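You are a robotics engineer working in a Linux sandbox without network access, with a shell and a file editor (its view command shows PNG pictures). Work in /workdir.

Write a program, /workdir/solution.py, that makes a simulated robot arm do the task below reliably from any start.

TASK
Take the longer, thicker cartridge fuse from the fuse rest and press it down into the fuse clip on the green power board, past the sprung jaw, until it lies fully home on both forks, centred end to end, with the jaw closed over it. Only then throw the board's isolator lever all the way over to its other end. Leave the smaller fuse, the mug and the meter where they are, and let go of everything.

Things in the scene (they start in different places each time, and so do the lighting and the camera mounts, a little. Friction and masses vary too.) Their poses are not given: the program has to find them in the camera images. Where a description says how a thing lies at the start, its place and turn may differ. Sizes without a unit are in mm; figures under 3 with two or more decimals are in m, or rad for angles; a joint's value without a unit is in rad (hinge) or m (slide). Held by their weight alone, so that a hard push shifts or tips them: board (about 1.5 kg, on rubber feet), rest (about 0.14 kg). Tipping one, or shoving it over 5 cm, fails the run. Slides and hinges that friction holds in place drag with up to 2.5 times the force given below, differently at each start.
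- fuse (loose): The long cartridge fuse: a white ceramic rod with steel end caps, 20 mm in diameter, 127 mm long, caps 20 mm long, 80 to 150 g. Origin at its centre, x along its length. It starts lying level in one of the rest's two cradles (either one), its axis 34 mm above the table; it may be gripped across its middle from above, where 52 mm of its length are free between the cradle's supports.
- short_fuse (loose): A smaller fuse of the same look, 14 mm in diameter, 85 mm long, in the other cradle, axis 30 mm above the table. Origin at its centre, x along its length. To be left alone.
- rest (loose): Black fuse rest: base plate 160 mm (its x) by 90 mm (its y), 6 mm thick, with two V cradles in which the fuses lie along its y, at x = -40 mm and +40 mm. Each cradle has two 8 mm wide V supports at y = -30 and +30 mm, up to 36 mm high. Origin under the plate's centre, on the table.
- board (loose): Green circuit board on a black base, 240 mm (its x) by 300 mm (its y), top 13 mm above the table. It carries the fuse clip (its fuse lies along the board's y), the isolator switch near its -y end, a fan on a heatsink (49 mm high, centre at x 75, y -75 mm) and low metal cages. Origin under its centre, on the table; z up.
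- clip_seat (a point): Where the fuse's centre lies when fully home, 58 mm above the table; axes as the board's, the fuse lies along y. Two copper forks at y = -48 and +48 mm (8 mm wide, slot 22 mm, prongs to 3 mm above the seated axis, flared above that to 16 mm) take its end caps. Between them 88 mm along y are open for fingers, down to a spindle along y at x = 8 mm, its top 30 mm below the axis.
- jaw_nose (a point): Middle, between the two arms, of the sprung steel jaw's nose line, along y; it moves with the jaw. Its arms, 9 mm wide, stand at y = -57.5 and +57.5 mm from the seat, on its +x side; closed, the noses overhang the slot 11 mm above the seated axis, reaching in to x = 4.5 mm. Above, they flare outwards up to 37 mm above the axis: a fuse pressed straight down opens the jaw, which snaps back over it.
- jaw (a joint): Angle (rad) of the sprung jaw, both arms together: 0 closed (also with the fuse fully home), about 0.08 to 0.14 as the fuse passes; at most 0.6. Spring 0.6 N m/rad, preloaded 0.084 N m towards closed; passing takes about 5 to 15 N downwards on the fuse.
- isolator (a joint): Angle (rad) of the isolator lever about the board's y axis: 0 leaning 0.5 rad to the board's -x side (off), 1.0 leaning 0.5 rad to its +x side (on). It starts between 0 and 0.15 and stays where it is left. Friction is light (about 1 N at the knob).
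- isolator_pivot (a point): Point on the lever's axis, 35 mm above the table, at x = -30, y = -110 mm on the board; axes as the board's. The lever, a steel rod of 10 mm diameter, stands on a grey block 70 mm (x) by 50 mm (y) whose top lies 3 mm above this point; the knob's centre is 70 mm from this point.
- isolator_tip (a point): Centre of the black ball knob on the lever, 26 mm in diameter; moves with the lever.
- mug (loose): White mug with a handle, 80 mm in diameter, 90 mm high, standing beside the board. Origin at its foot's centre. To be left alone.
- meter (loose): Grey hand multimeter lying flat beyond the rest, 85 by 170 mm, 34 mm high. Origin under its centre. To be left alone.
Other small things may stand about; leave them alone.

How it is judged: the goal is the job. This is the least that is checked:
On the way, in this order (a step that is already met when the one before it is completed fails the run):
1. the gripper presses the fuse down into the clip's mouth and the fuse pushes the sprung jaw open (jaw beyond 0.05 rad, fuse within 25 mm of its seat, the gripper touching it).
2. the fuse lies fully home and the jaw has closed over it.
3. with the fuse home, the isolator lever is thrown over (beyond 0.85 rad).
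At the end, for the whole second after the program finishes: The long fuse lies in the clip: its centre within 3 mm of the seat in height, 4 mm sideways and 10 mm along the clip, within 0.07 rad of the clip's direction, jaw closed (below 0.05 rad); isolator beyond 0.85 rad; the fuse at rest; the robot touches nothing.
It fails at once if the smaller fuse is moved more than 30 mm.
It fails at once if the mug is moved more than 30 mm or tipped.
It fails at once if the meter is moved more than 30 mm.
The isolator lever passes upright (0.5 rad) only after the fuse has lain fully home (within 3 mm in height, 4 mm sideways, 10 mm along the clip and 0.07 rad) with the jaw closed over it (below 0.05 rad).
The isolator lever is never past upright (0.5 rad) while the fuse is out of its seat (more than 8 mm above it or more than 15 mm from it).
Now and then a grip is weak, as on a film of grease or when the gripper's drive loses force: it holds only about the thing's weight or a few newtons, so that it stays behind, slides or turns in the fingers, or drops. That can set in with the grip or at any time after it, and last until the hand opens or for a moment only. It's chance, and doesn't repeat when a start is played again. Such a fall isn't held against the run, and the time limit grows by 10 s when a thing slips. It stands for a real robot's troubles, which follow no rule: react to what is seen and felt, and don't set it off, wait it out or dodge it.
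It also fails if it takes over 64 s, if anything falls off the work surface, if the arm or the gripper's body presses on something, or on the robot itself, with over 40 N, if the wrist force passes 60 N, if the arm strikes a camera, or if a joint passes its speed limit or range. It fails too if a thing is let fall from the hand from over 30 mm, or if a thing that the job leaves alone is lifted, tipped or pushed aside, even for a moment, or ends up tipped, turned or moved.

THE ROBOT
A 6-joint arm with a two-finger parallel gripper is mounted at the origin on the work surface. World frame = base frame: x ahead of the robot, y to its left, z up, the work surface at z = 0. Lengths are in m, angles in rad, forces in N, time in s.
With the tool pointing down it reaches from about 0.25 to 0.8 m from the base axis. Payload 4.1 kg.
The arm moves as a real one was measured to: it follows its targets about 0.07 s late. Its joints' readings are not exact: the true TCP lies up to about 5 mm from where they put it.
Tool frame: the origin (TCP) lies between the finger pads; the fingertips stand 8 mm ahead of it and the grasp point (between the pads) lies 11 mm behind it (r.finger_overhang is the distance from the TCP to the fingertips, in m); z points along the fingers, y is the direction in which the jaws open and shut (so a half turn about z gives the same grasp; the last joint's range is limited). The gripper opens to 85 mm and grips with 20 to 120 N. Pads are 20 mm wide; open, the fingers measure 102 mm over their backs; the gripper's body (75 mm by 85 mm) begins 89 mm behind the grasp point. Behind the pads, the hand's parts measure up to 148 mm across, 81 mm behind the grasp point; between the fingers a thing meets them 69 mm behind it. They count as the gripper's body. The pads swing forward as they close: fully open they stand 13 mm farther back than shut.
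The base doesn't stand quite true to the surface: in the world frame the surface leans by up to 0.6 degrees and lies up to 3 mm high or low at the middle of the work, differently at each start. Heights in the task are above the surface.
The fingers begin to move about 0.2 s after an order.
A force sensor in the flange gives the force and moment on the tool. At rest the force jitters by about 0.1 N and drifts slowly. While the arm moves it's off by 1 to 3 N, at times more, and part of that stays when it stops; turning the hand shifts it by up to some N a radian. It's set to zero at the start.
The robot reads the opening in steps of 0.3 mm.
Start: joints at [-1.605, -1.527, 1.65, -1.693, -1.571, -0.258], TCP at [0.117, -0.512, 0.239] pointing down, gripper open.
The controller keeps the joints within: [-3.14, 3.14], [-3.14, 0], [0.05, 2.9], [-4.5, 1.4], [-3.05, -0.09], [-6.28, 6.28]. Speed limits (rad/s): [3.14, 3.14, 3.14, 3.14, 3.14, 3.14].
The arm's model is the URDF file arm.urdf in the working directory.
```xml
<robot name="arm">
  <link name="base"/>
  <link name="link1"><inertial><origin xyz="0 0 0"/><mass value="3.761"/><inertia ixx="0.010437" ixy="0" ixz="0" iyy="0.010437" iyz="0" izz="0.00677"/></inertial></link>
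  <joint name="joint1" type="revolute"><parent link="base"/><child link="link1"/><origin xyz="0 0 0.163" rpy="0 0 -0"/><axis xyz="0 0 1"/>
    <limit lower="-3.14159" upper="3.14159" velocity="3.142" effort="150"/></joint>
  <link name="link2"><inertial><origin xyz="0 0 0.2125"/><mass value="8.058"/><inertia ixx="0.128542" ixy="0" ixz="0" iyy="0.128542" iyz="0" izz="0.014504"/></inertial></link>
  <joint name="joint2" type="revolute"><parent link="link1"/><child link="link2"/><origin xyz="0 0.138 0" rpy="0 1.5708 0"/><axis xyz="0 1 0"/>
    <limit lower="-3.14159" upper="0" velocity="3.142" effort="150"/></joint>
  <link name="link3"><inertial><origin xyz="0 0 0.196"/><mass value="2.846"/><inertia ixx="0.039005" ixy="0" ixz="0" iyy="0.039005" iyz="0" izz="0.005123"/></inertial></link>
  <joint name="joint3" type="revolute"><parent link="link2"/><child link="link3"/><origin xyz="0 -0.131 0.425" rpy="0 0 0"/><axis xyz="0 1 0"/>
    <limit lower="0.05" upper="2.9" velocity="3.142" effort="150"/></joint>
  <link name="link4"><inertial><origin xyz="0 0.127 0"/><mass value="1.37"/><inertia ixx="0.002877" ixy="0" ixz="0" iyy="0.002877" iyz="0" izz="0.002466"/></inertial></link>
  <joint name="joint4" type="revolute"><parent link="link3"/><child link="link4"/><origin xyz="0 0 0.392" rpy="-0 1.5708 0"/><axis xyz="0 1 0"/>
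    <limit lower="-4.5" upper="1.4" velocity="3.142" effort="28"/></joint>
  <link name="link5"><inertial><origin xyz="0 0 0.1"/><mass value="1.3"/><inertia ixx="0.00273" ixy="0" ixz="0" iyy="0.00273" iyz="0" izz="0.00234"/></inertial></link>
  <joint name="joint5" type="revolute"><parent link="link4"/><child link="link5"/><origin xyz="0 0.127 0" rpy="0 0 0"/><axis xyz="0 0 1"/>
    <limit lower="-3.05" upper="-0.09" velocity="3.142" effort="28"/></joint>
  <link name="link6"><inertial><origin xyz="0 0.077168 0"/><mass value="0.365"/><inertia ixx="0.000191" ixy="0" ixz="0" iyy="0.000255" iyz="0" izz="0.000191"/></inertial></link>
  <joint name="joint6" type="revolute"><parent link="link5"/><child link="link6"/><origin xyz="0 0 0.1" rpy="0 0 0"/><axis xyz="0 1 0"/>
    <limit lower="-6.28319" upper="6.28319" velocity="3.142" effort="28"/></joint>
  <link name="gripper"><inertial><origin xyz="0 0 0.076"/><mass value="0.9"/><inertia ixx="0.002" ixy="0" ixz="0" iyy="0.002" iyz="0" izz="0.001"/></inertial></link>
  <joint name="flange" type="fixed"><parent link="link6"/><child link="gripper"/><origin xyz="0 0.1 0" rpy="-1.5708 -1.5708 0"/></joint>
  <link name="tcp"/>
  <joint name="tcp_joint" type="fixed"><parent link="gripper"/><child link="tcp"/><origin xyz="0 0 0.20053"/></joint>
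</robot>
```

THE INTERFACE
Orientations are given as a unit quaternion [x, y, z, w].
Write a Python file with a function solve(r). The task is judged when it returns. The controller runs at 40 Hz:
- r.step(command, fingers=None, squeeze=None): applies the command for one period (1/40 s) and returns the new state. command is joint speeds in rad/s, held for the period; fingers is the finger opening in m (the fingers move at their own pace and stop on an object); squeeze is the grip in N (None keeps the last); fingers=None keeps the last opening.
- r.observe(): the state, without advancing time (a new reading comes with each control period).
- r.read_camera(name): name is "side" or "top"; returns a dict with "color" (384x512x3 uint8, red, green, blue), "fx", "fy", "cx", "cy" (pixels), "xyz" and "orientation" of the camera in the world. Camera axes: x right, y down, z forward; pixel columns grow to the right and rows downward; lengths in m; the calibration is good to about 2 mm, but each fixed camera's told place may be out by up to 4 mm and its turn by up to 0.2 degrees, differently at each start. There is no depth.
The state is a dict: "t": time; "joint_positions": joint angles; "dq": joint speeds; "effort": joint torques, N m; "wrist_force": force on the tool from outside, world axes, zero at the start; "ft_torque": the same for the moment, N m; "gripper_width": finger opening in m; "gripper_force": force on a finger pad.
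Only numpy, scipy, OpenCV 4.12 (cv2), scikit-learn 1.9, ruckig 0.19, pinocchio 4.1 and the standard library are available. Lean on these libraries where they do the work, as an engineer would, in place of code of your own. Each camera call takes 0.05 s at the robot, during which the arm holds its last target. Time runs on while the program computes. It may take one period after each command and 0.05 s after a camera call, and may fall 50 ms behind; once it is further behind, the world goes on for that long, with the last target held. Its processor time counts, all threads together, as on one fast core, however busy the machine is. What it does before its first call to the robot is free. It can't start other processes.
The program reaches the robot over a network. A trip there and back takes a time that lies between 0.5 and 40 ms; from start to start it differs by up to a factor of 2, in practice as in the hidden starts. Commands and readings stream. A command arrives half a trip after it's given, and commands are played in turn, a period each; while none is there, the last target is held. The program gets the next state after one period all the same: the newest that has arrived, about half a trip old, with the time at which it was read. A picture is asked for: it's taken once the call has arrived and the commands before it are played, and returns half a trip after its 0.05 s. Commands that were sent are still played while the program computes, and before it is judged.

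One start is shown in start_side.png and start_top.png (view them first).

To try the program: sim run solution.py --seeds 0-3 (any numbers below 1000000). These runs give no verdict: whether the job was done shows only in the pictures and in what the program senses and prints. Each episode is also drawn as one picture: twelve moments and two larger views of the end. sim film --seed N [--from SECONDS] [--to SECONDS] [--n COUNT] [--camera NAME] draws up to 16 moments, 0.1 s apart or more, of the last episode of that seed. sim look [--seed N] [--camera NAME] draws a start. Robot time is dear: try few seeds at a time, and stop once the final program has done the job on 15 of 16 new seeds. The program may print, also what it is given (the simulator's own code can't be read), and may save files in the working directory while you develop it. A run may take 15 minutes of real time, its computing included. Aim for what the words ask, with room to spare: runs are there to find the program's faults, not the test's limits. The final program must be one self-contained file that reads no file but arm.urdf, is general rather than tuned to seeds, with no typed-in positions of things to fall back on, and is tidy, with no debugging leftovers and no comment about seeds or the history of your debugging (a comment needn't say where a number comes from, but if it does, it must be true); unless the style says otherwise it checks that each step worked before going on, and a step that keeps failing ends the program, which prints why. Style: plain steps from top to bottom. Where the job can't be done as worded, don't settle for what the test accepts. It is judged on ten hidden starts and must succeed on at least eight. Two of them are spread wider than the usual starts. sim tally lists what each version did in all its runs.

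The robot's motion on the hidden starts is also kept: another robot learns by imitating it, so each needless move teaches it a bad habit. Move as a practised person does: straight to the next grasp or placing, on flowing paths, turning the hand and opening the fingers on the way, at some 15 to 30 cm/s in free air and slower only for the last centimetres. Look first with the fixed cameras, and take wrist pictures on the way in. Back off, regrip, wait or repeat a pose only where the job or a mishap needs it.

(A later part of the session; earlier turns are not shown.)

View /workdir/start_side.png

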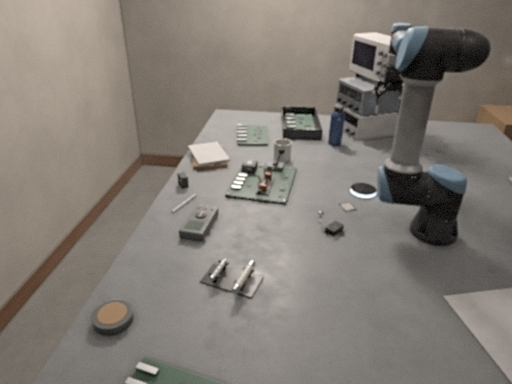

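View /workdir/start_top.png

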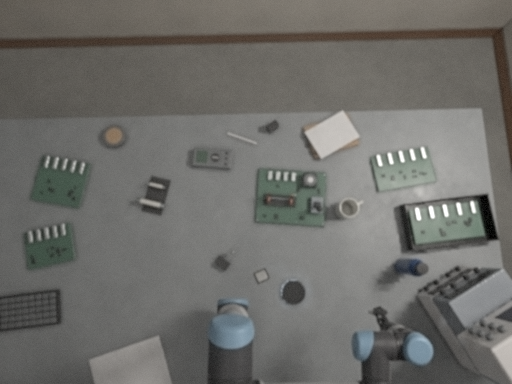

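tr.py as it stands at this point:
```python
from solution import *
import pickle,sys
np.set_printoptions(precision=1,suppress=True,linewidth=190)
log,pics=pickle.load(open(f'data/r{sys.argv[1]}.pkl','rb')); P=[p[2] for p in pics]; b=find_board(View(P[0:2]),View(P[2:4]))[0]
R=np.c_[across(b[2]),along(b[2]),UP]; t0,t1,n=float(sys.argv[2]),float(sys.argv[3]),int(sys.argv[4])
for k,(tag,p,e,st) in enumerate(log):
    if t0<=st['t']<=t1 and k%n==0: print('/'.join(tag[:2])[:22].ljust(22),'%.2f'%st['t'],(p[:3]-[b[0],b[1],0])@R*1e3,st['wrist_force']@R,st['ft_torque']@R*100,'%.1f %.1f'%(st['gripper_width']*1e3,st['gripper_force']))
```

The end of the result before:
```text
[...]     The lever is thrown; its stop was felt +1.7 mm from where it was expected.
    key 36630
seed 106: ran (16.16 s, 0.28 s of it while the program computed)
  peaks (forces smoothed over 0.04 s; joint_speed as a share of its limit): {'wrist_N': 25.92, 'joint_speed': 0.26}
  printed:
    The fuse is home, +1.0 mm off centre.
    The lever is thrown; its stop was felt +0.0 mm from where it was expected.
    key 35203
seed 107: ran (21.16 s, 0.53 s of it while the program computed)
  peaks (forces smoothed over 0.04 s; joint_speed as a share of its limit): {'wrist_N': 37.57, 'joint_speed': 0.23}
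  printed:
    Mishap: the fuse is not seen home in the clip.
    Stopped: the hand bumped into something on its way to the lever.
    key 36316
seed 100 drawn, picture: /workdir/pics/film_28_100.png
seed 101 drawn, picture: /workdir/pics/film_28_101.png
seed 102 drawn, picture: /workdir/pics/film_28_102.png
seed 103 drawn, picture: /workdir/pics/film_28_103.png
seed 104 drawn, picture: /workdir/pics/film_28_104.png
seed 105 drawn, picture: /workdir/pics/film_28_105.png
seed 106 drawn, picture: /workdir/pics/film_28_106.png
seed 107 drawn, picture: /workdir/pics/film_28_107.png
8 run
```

```bash
cd /workdir; python ana.py 38965 35519 36263 36810 39548 36630 35203 36316;  python tr.py 36316 4.5 22 5
```

View /workdir/pics/t.png

View /workdir/pics/film_28_107.png

```text
38965 board [ 534.9 -109.9 5966.9] moved [ 0.1 -1.1 -1.3] rest [466.2 272.5 113.7] moved [-0.6  0.1 -7.8] errs [-4.1 -2.8] [-4.7 -6.6] [-6.  -4.6]
35519 board [ 650.3 -189.2   69.8] moved [0.1 0.4 0.7] rest [ 586.2  219.  6073.8] moved [0.1 1.2 2.1] errs [-1.9 -0.8] [-2.3 -4.1] [-3.4 -2.2]
36263 board [ 504.7  -63.3 6145.2] moved [ 1.2 -0.3 10. ] rest [ 535.1  248.8 3592. ] moved [ -0.2   0.8 -13.2] errs [3.3 1.1] [ 2.3 -0.9] [0.9 0.4]
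36810 board [ 502.5 -178.7  255.8] moved [ 0.7  0.3 -1.2] rest [ 430.5  236.  3277.8] moved [ 1.1  0.6 -7.7] errs [-2.7 11.5] [-4.3  5.7] [-4.6  8.4]
39548 board [ 577.2 -121.4 6026.1] moved [-0.1 -1.7 -5.5] rest [475.8 218.   23.4] moved [-2.   0.4 -6.7] errs [-4.7  0.1] [-6.3 -4.1] [-7.5 -1.1]
36630 board [612.3 -91.9   2.7] moved [1.  0.3 7. ] rest [ 553.7  181.8 3233.7] moved [ 0.  -0.5 -1.1] errs [ 5.3 10.7] [5.5 4.1] [4.9 5.3]
35203 board [ 558.1  -81.1 6255.2] moved [-0.4 -1.3 -3.6] rest [ 531.6  315.2 5992. ] moved [-0.2  0.4 -6. ] errs [-1.4  2. ] [-0.6 -3.9] [-3.3 -1.3]
36316 board [ 497.  -265.7  165.5] moved [ 0.9  1.  -0.7] rest [539.3 101.  175. ] moved [ 0.9  1.  -7.7] errs [-3.2 -1. ] [-2.6 -7.7] [-3.1 -3.8]
wait/close             4.53 [142.2 351.1  34. ] [ 0.6 -0.1  3.2] [-0.8  8.6  1.8] 16.1 51.9
move/carry_to_clip     4.66 [142.2 351.1  36. ] [ 1.2 -0.2 -1.8] [ 0.7 -7.6 -3.1] 16.1 51.5
move/carry_to_clip     4.78 [142.2 351.1  47.3] [ 0.7  0.4 -3.3] [-0.6 -1.1 -3.9] 16.1 51.4
move/carry_to_clip     4.91 [142.1 350.8  69.5] [ 0.7  0.3 -2. ] [-0.  -2.7 -4.1] 16.1 51.4
move/carry_to_clip     5.03 [140.4 347.7 101.4] [ 1.2 -0.1 -2.9] [ 8.1 -4.3 -2.7] 16.1 51.4
move/carry_to_clip     5.16 [133.1 334.2 132.4] [ 1.5  1.2 -1. ] [ 20.6 -11.5  -4. ] 16.1 51.4
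move/carry_to_clip     5.28 [119.  308.  150.3] [ 0.7  0.7 -0.6] [10.6 -5.9 -3.9] 16.1 51.5
move/carry_to_clip     5.41 [103.  278.2 159. ] [ 3.1  0.7 -1.9] [ 0.3 -0.5 -7.6] 16.1 51.4
move/carry_to_clip     5.53 [ 86.5 247.7 163.7] [ 0.2 -0.8 -1.2] [-1.5 -2.  -3.3] 16.1 51.5
move/carry_to_clip     5.66 [ 70.  217.  166.2] [-1.2  0.5 -2. ] [ 2.3  1.2 -2.9] 16.1 51.5
move/carry_to_clip     5.78 [ 53.4 186.2 167.3] [ 0.1 -1.5 -1.2] [-1.9 -1.6 -3.6] 16.1 51.5
move/carry_to_clip     5.91 [ 36.8 155.4 167.1] [ 1.6  0.1 -2.8] [-0.8  0.4 -5.6] 16.1 51.5
move/carry_to_clip     6.03 [ 20.2 124.6 165.5] [ 0.8  0.7 -1.7] [-1.   0.2 -5.9] 16.1 51.5
move/carry_to_clip     6.16 [  3.8  94.1 161.9] [ 2.2  0.5 -2.6] [-1.8  1.4 -4.7] 16.1 51.5
move/carry_to_clip     6.28 [-10.1  68.3 154.9] [-1.2  0.4 -0.5] [-9.8  6.1 -3.3] 16.1 51.5
move/carry_to_clip     6.41 [-18.4  53.  140.3] [-1.3 -1.3  0.3] [-18.9  11.2  -3.5] 16.1 51.5
move/carry_to_clip     6.53 [-19.9  50.2 124.5] [ 0.6  0.8 -2.5] [-11.3   3.7  -3.6] 16.1 51.5
move/carry_to_clip     6.66 [-20.   50.  115.4] [ 1.2  1.2 -2.5] [-1.2 -1.4 -3.2] 16.1 51.5
move/carry_to_clip     6.78 [-20.  50. 113.] [ 0.8  0.6 -1.4] [ 0.7 -0.1 -3.6] 16.1 51.5
press/press_home       6.96 [-20.   51.6 110.5] [ 1.  -0.3 -1.3] [-0.9  0.3 -5.1] 16.1 51.5
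press/press_home       7.08 [-20.   50.5 104.2] [ 0.8  0.6 -0.9] [-0.5  1.1 -5.6] 16.1 51.5
press/press_home       7.21 [-20.   50.2  98. ] [ 1.1  0.5 -0.8] [-0.2  1.  -4.1] 16.1 51.5
press/press_home       7.33 [-20.   50.1  91.7] [ 0.2 -0.1 -0.5] [ 0.2  1.  -2.2] 16.1 51.5
press/press_home       7.46 [-20.   50.   85.5] [ 0.5 -0.6 -1.5] [ 1.3  0.7 -2.2] 16.1 51.5
press/press_home       7.58 [-20.   50.   82.2] [-1.6  0.2 -0.6] [-3.9 52.1 -6.8] 16.1 51.5
press/press_home       7.71 [-20.   50.   79.7] [-1.5  0.6  2.8] [ 0.9 71.9 -7. ] 16.1 51.7
press/press_home       7.83 [-20.   50.   77.2] [-1.9 -0.3  1.9] [-4.2 85.8 -7.8] 16.1 51.6
press/press_home       7.96 [-20.   50.   74.7] [-2.5  0.4  0.8] [-2.  96.2 -7.3] 16.1 51.5
press/press_home       8.08 [-20.   50.   72.2] [-3.3  0.4  0. ] [ -2. 103.  -7.] 16.1 51.5
press/press_home       8.21 [-20.   50.   69.7] [-3.6 -0.4 -0.3] [  1.  107.5  -3. ] 16.1 51.4
press/press_home       8.33 [-20.   50.   67.2] [-3.3 -0.  -1.6] [  0.8 106.5  -1.3] 16.1 51.4
press/press_home       8.46 [-20.   50.   64.7] [-2.2 -0.3 -2. ] [  0.3 100.1   0.5] 16.1 51.3
press/press_home       8.58 [-20.   50.   62.2] [-2.6  0.2 -3.3] [-3.7 86.1  0.5] 16.1 51.3
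press/press_home       8.71 [-20.   50.   59.7] [-1.7 -0.  -2.4] [-2.  75.8 -2.2] 16.1 51.2
wait/open              8.83 [-20.1  50.   58.5] [-9.8  6.1 26.1] [176.2 302.1  -6.5] 16.1 53.9
wait/open              8.96 [-20.1  50.   58.5] [-9.3  5.9 23.3] [164.7 290.8  -7.4] 16.1 53.7
wait/open              9.08 [-20.1  50.   58.5] [0.5 0.5 0.4] [ 2.4  1.3 -4.5] 29.6 0.0
move/reach_lever       9.21 [-20.1  50.   58.9] [0.8 0.7 0.1] [-1.   0.8 -5.2] 48.4 0.0
move/reach_lever       9.33 [-20.1  50.   65.9] [ 0.9  0.9 -1. ] [-0.7  0.5 -5.3] 50.0 0.0
move/reach_lever       9.46 [-20.1  49.9  83.7] [ 0.7  0.6 -0.6] [-1.3 -1.4 -4.5] 50.0 0.0
move/reach_lever       9.58 [-20.5  48.4 112.4] [ 0.3  0.1 -2.4] [ 5.1 -0.6 -1.5] 50.0 0.0
move/reach_lever       9.71 [-23.2  37.3 144.7] [1.5 1.  0.4] [18.6 -3.7 -6.7] 50.0 0.0
move/reach_lever       9.83 [-30.3   8.3 161.8] [0.3 1.8 1.1] [11.3 -2.4 -6.3] 50.0 0.0
move/reach_lever       9.96 [-38.4 -25.2 166.9] [ 0.5  0.5 -0.4] [ 0.4  0.9 -6.1] 50.0 0.0
move/reach_lever       10.08 [-46.7 -59.2 165.9] [ 0.4  0.2 -0.4] [ 1.   1.6 -6. ] 50.0 0.0
move/reach_lever       10.21 [-54.4 -90.8 157.7] [ 2.7 -0.3  0.8] [-8.2  2.2 -6.3] 50.0 0.0
move/reach_lever       10.33 [ -58.4 -107.2  137.3] [-0.  -1.3  0.9] [-24.4   5.3  -2.2] 50.0 0.0
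move/reach_lever       10.46 [ -59.  -109.8  117.2] [-0.4 -0.2 -0.8] [-5.2  1.9 -3.3] 50.0 0.0
move/reach_lever       10.58 [ -59.  -110.   103.9] [ 0.9  0.  -0.8] [-0.3  1.  -3.6] 50.0 0.0
move/reach_lever       10.71 [ -59.  -110.    97.6] [ 0.7 -0.2  0.4] [ 3.6  1.4 -2.1] 50.0 0.0
move/search            11.03 [ -59. -110.   97.] [0.4 0.3 0.3] [ 1.7  1.4 -2.6] 50.0 0.0
move/search            11.16 [ -59.1 -110.   100.3] [ 0.5 -0.  -0.7] [ 0.6  1.  -4.7] 50.0 0.0
move/search            11.28 [ -60.1 -110.1  113.7] [ 0.8 -0.5 -1.6] [-1.3 -4.7 -2.6] 50.0 0.0
move/search            11.41 [ -71.  -111.5  135.1] [ 2.3  0.6 -0.8] [  1.9 -19.8  -2.8] 50.0 0.0
move/search            11.53 [ -98.2 -114.9  154. ] [ 1.4 -0.2  1. ] [  1.6 -10.6  -5.4] 50.0 0.0
move/search            11.66 [-130.4 -118.9  166.9] [ 2.4  0.4 -0.8] [-0.1 -1.2 -5.7] 50.0 0.0
move/search            11.78 [-163.7 -123.   176.7] [ 1.1 -0.1  0.4] [-0.   1.2 -6. ] 50.0 0.0
move/search            11.91 [-197.5 -127.2  184.8] [1.8 0.5 0.2] [ 0.6  1.5 -5.5] 50.0 0.0
move/search            12.03 [-231.6 -131.5  191.8] [-1.3 -0.4 -0.8] [ 0.3  1.4 -3.8] 50.0 0.0
move/search            12.16 [-265.5 -135.7  197.9] [ 0.1  0.9 -0. ] [ 0.5  5.  -8.1] 50.0 0.0
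move/search            12.28 [-294.9 -139.3  202.7] [ 1.4  0.5 -0.8] [ 0.1  7.9 -1. ] 50.0 0.0
move/search            12.41 [-317.4 -142.1  206.2] [-0.3  1.9  0.8] [ 1.1  9.9 -1.8] 50.0 0.0
move/search            12.53 [-333.  -144.1  208.5] [ 0.1 -0.8  0.1] [-2.3  7.6 -3. ] 50.0 0.0
move/search            12.66 [-341.8 -145.2  209.7] [ 0.4  0.3 -0.1] [ 0.3  9.8 -4.9] 50.0 0.0
move/search            12.78 [-343.9 -145.4  210. ] [ 0.7 -0.1  0. ] [ 0.3  8.  -3.9] 50.0 0.0
move/reach_by_feel     13.85 [-343.1 -144.9  209.9] [ 0.6 -0.1  0. ] [-2.3  5.  -4.7] 50.0 0.0
move/reach_by_feel     13.97 [-335.3 -140.2  208.9] [-0.   0.  -0.4] [-7.2 10.1 -4.3] 50.0 0.0
move/reach_by_feel     14.10 [-318.3 -129.8  206.7] [-0.7 -1.3 -0.6] [-6.2 11.2 -1.3] 50.0 0.0
move/reach_by_feel     14.22 [-292.4 -114.   203.2] [ 0.6 -0.4 -0.2] [-4.5 10.2 -2.4] 50.0 0.0
move/reach_by_feel     14.35 [-262.8  -95.9  199. ] [ 0.9 -0.7  0.5] [ 1.7  2.7 -2.6] 50.0 0.0
move/reach_by_feel     14.47 [-233.2  -77.9  194.3] [0.5 0.7 0.9] [ 0.4  1.6 -3.5] 50.0 0.0
move/reach_by_feel     14.60 [-203.7  -59.8  189.2] [ 0.5  1.  -0.2] [-2.4 -0.8 -4.9] 50.0 0.0
move/reach_by_feel     14.72 [-174.2  -41.8  183.4] [1.7 0.6 0.4] [ 0.6  1.2 -3.4] 50.0 0.0
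move/reach_by_feel     14.85 [-144.8  -23.9  176.9] [ 1.   0.5 -0.2] [ 0.3 -0.4 -2.2] 50.0 0.0
move/reach_by_feel     14.97 [-115.7   -6.1  169.4] [0.4 1.2 0.7] [ 0.2 -0.3 -3. ] 50.0 0.0
move/reach_by_feel     15.10 [-86.9  11.5 160.1] [0.5 0.8 0.4] [ 1.  -0.4 -4. ] 50.0 0.0
move/reach_by_feel     15.22 [-59.   28.5 148.1] [ 1.  -0.2 -0.2] [ 3.5 -2.2 -2. ] 50.0 0.0
move/reach_by_feel     15.35 [-36.5  42.2 132.7] [ 1.6  0.7 -0.2] [ 5.  -9.4 -4.2] 50.0 0.0
move/reach_by_feel     15.47 [-23.8  50.  114.7] [1.5 1.  2.4] [  7.7 -13.2  -3.1] 50.0 0.0
move/reach_by_feel     15.60 [-20.3  52.1  98.7] [1.7 0.3 0.5] [ 5.1 -6.7 -5.3] 50.0 0.0
move/reach_by_feel     15.72 [-20.   52.3  89.2] [ 1.1  0.5 -0.6] [ 1.9 -1.5 -2.5] 50.0 0.0
move/reach_by_feel     15.85 [-20.   52.3  86.3] [ 1.2  0.6 -0.4] [ 2.   1.1 -4.3] 50.0 0.0
feel_down/reach_by_fee 15.97 [-20.   52.3  85. ] [0.5 0.4 0.7] [ 2.2  2.  -4.7] 50.0 0.0
feel_down/reach_by_fee 16.10 [-20.   52.3  83.8] [0.4 0.1 0.1] [ 0.5  1.3 -5.2] 50.0 0.0
feel_down/reach_by_fee 16.23 [-20.   52.3  82.5] [ 0.5 -0.1 -0. ] [ 0.1 -0.5 -3. ] 50.0 0.0
feel_down/reach_by_fee 16.35 [-20.   52.3  81.3] [0.4 0.4 0.6] [ 2.8  1.3 -3.7] 50.0 0.0
feel_down/reach_by_fee 16.48 [-20.   52.3  80. ] [0.4 0.4 0. ] [-0.6 -0.9 -3.3] 50.0 0.0
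feel_down/reach_by_fee 16.60 [-20.   52.3  78.8] [1.1 0.4 0.3] [ 1.4  0.5 -4.6] 50.0 0.0
feel_down/reach_by_fee 16.73 [-20.   52.3  77.5] [0.5 0.6 0.1] [ 1.5  0.7 -3.3] 50.0 0.0
feel_down/reach_by_fee 16.85 [-20.   52.3  76.3] [ 1.  -0.  -0.2] [ 0.5 -0.2 -4. ] 50.0 0.0
feel_down/reach_by_fee 16.98 [-20.   52.3  75. ] [0.8 0.5 0.3] [ 1.2  2.7 -5.7] 50.0 0.0
feel_down/reach_by_fee 17.10 [-20.   52.3  73.8] [0.6 0.4 0.8] [ 2.4  1.7 -4.7] 50.0 0.0
feel_down/reach_by_fee 17.23 [-20.   52.3  72.5] [0.3 0.4 0.1] [-0.5 -0.7 -2.9] 50.0 0.0
feel_down/reach_by_fee 17.35 [-20.   52.3  71.3] [ 0.6  0.3 -0.1] [-0.4 -1.3 -3.8] 50.0 0.0
feel_down/reach_by_fee 17.48 [-20.   52.3  70. ] [0.7 0.1 0.5] [ 3.   2.6 -4. ] 50.0 0.0
feel_down/reach_by_fee 17.60 [-20.   52.3  68.8] [ 0.8 -0.   0.4] [ 2.  2. -5.] 50.0 0.0
feel_down/reach_by_fee 17.73 [-20.   52.3  67.5] [0.4 0.3 0.3] [ 1.8  0.8 -4.1] 50.0 0.0
feel_down/reach_by_fee 17.85 [-20.   52.3  66.3] [ 0.3 -0.2 -0.2] [-0.3 -0.7 -1.9] 50.0 0.0
feel_down/reach_by_fee 17.98 [-20.   52.3  65. ] [ 0.5  0.1 -0.6] [-1.  -2.  -2.3] 50.0 0.0
feel_down/reach_by_fee 18.10 [-20.   52.3  63.8] [ 0.7  0.4 -0.6] [-0.1 -0.4 -3.9] 50.0 0.0
feel_down/reach_by_fee 18.23 [-20.   52.3  62.5] [ 0.5 -0.1  0.2] [ 1.9  1.1 -2.8] 50.0 0.0
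feel_down/reach_by_fee 18.35 [-20.   52.3  61.3] [0.4 0.4 0. ] [ 0.2 -0.1 -2.7] 50.0 0.0
wait/close             18.48 [-20.   52.3  61.3] [ 0.6  0.3 -0.3] [-0.5 -0.3 -4. ] 50.0 0.0
wait/close             18.60 [-20.   52.3  61.3] [ 0.6  0.3 -0.4] [-1.3 -1.2 -4.5] 44.1 0.0
wait/close             18.73 [-20.   52.3  61.3] [ 0.6  0.2 -0.3] [-1.2 -1.1 -3.5] 25.3 0.0
wait/close             18.85 [-20.   52.3  61.3] [-3.7  1.3  6.5] [ 44.8 134.2  11.9] 16.1 51.6
move/centre_in_clip    18.98 [-20.   51.4  61.3] [-4.1  2.3  7.4] [ 72.2 147.1  11.1] 16.1 51.6
move/centre_in_clip    19.10 [-20.   50.   61.3] [-3.9  2.1  7.5] [ 63.1 149.5  10.7] 16.1 51.6
press/press_home       19.23 [-20.   50.   59.6] [-8.2  5.2 21.9] [154.2 272.6  10.8] 16.1 53.1
wait/open              19.35 [-20.   50.   59.3] [-12.8   8.7  34.9] [248.9 414.6   9.7] 16.1 54.3
wait/open              19.48 [-20.   50.   59.3] [-8.8  3.4 20.6] [100.5 293.7   2.3] 18.8 18.5
wait/open              19.60 [-20.   50.   59.3] [ 0.5  0.4 -0.1] [ 0.1  0.2 -3.3] 37.2 0.0
```

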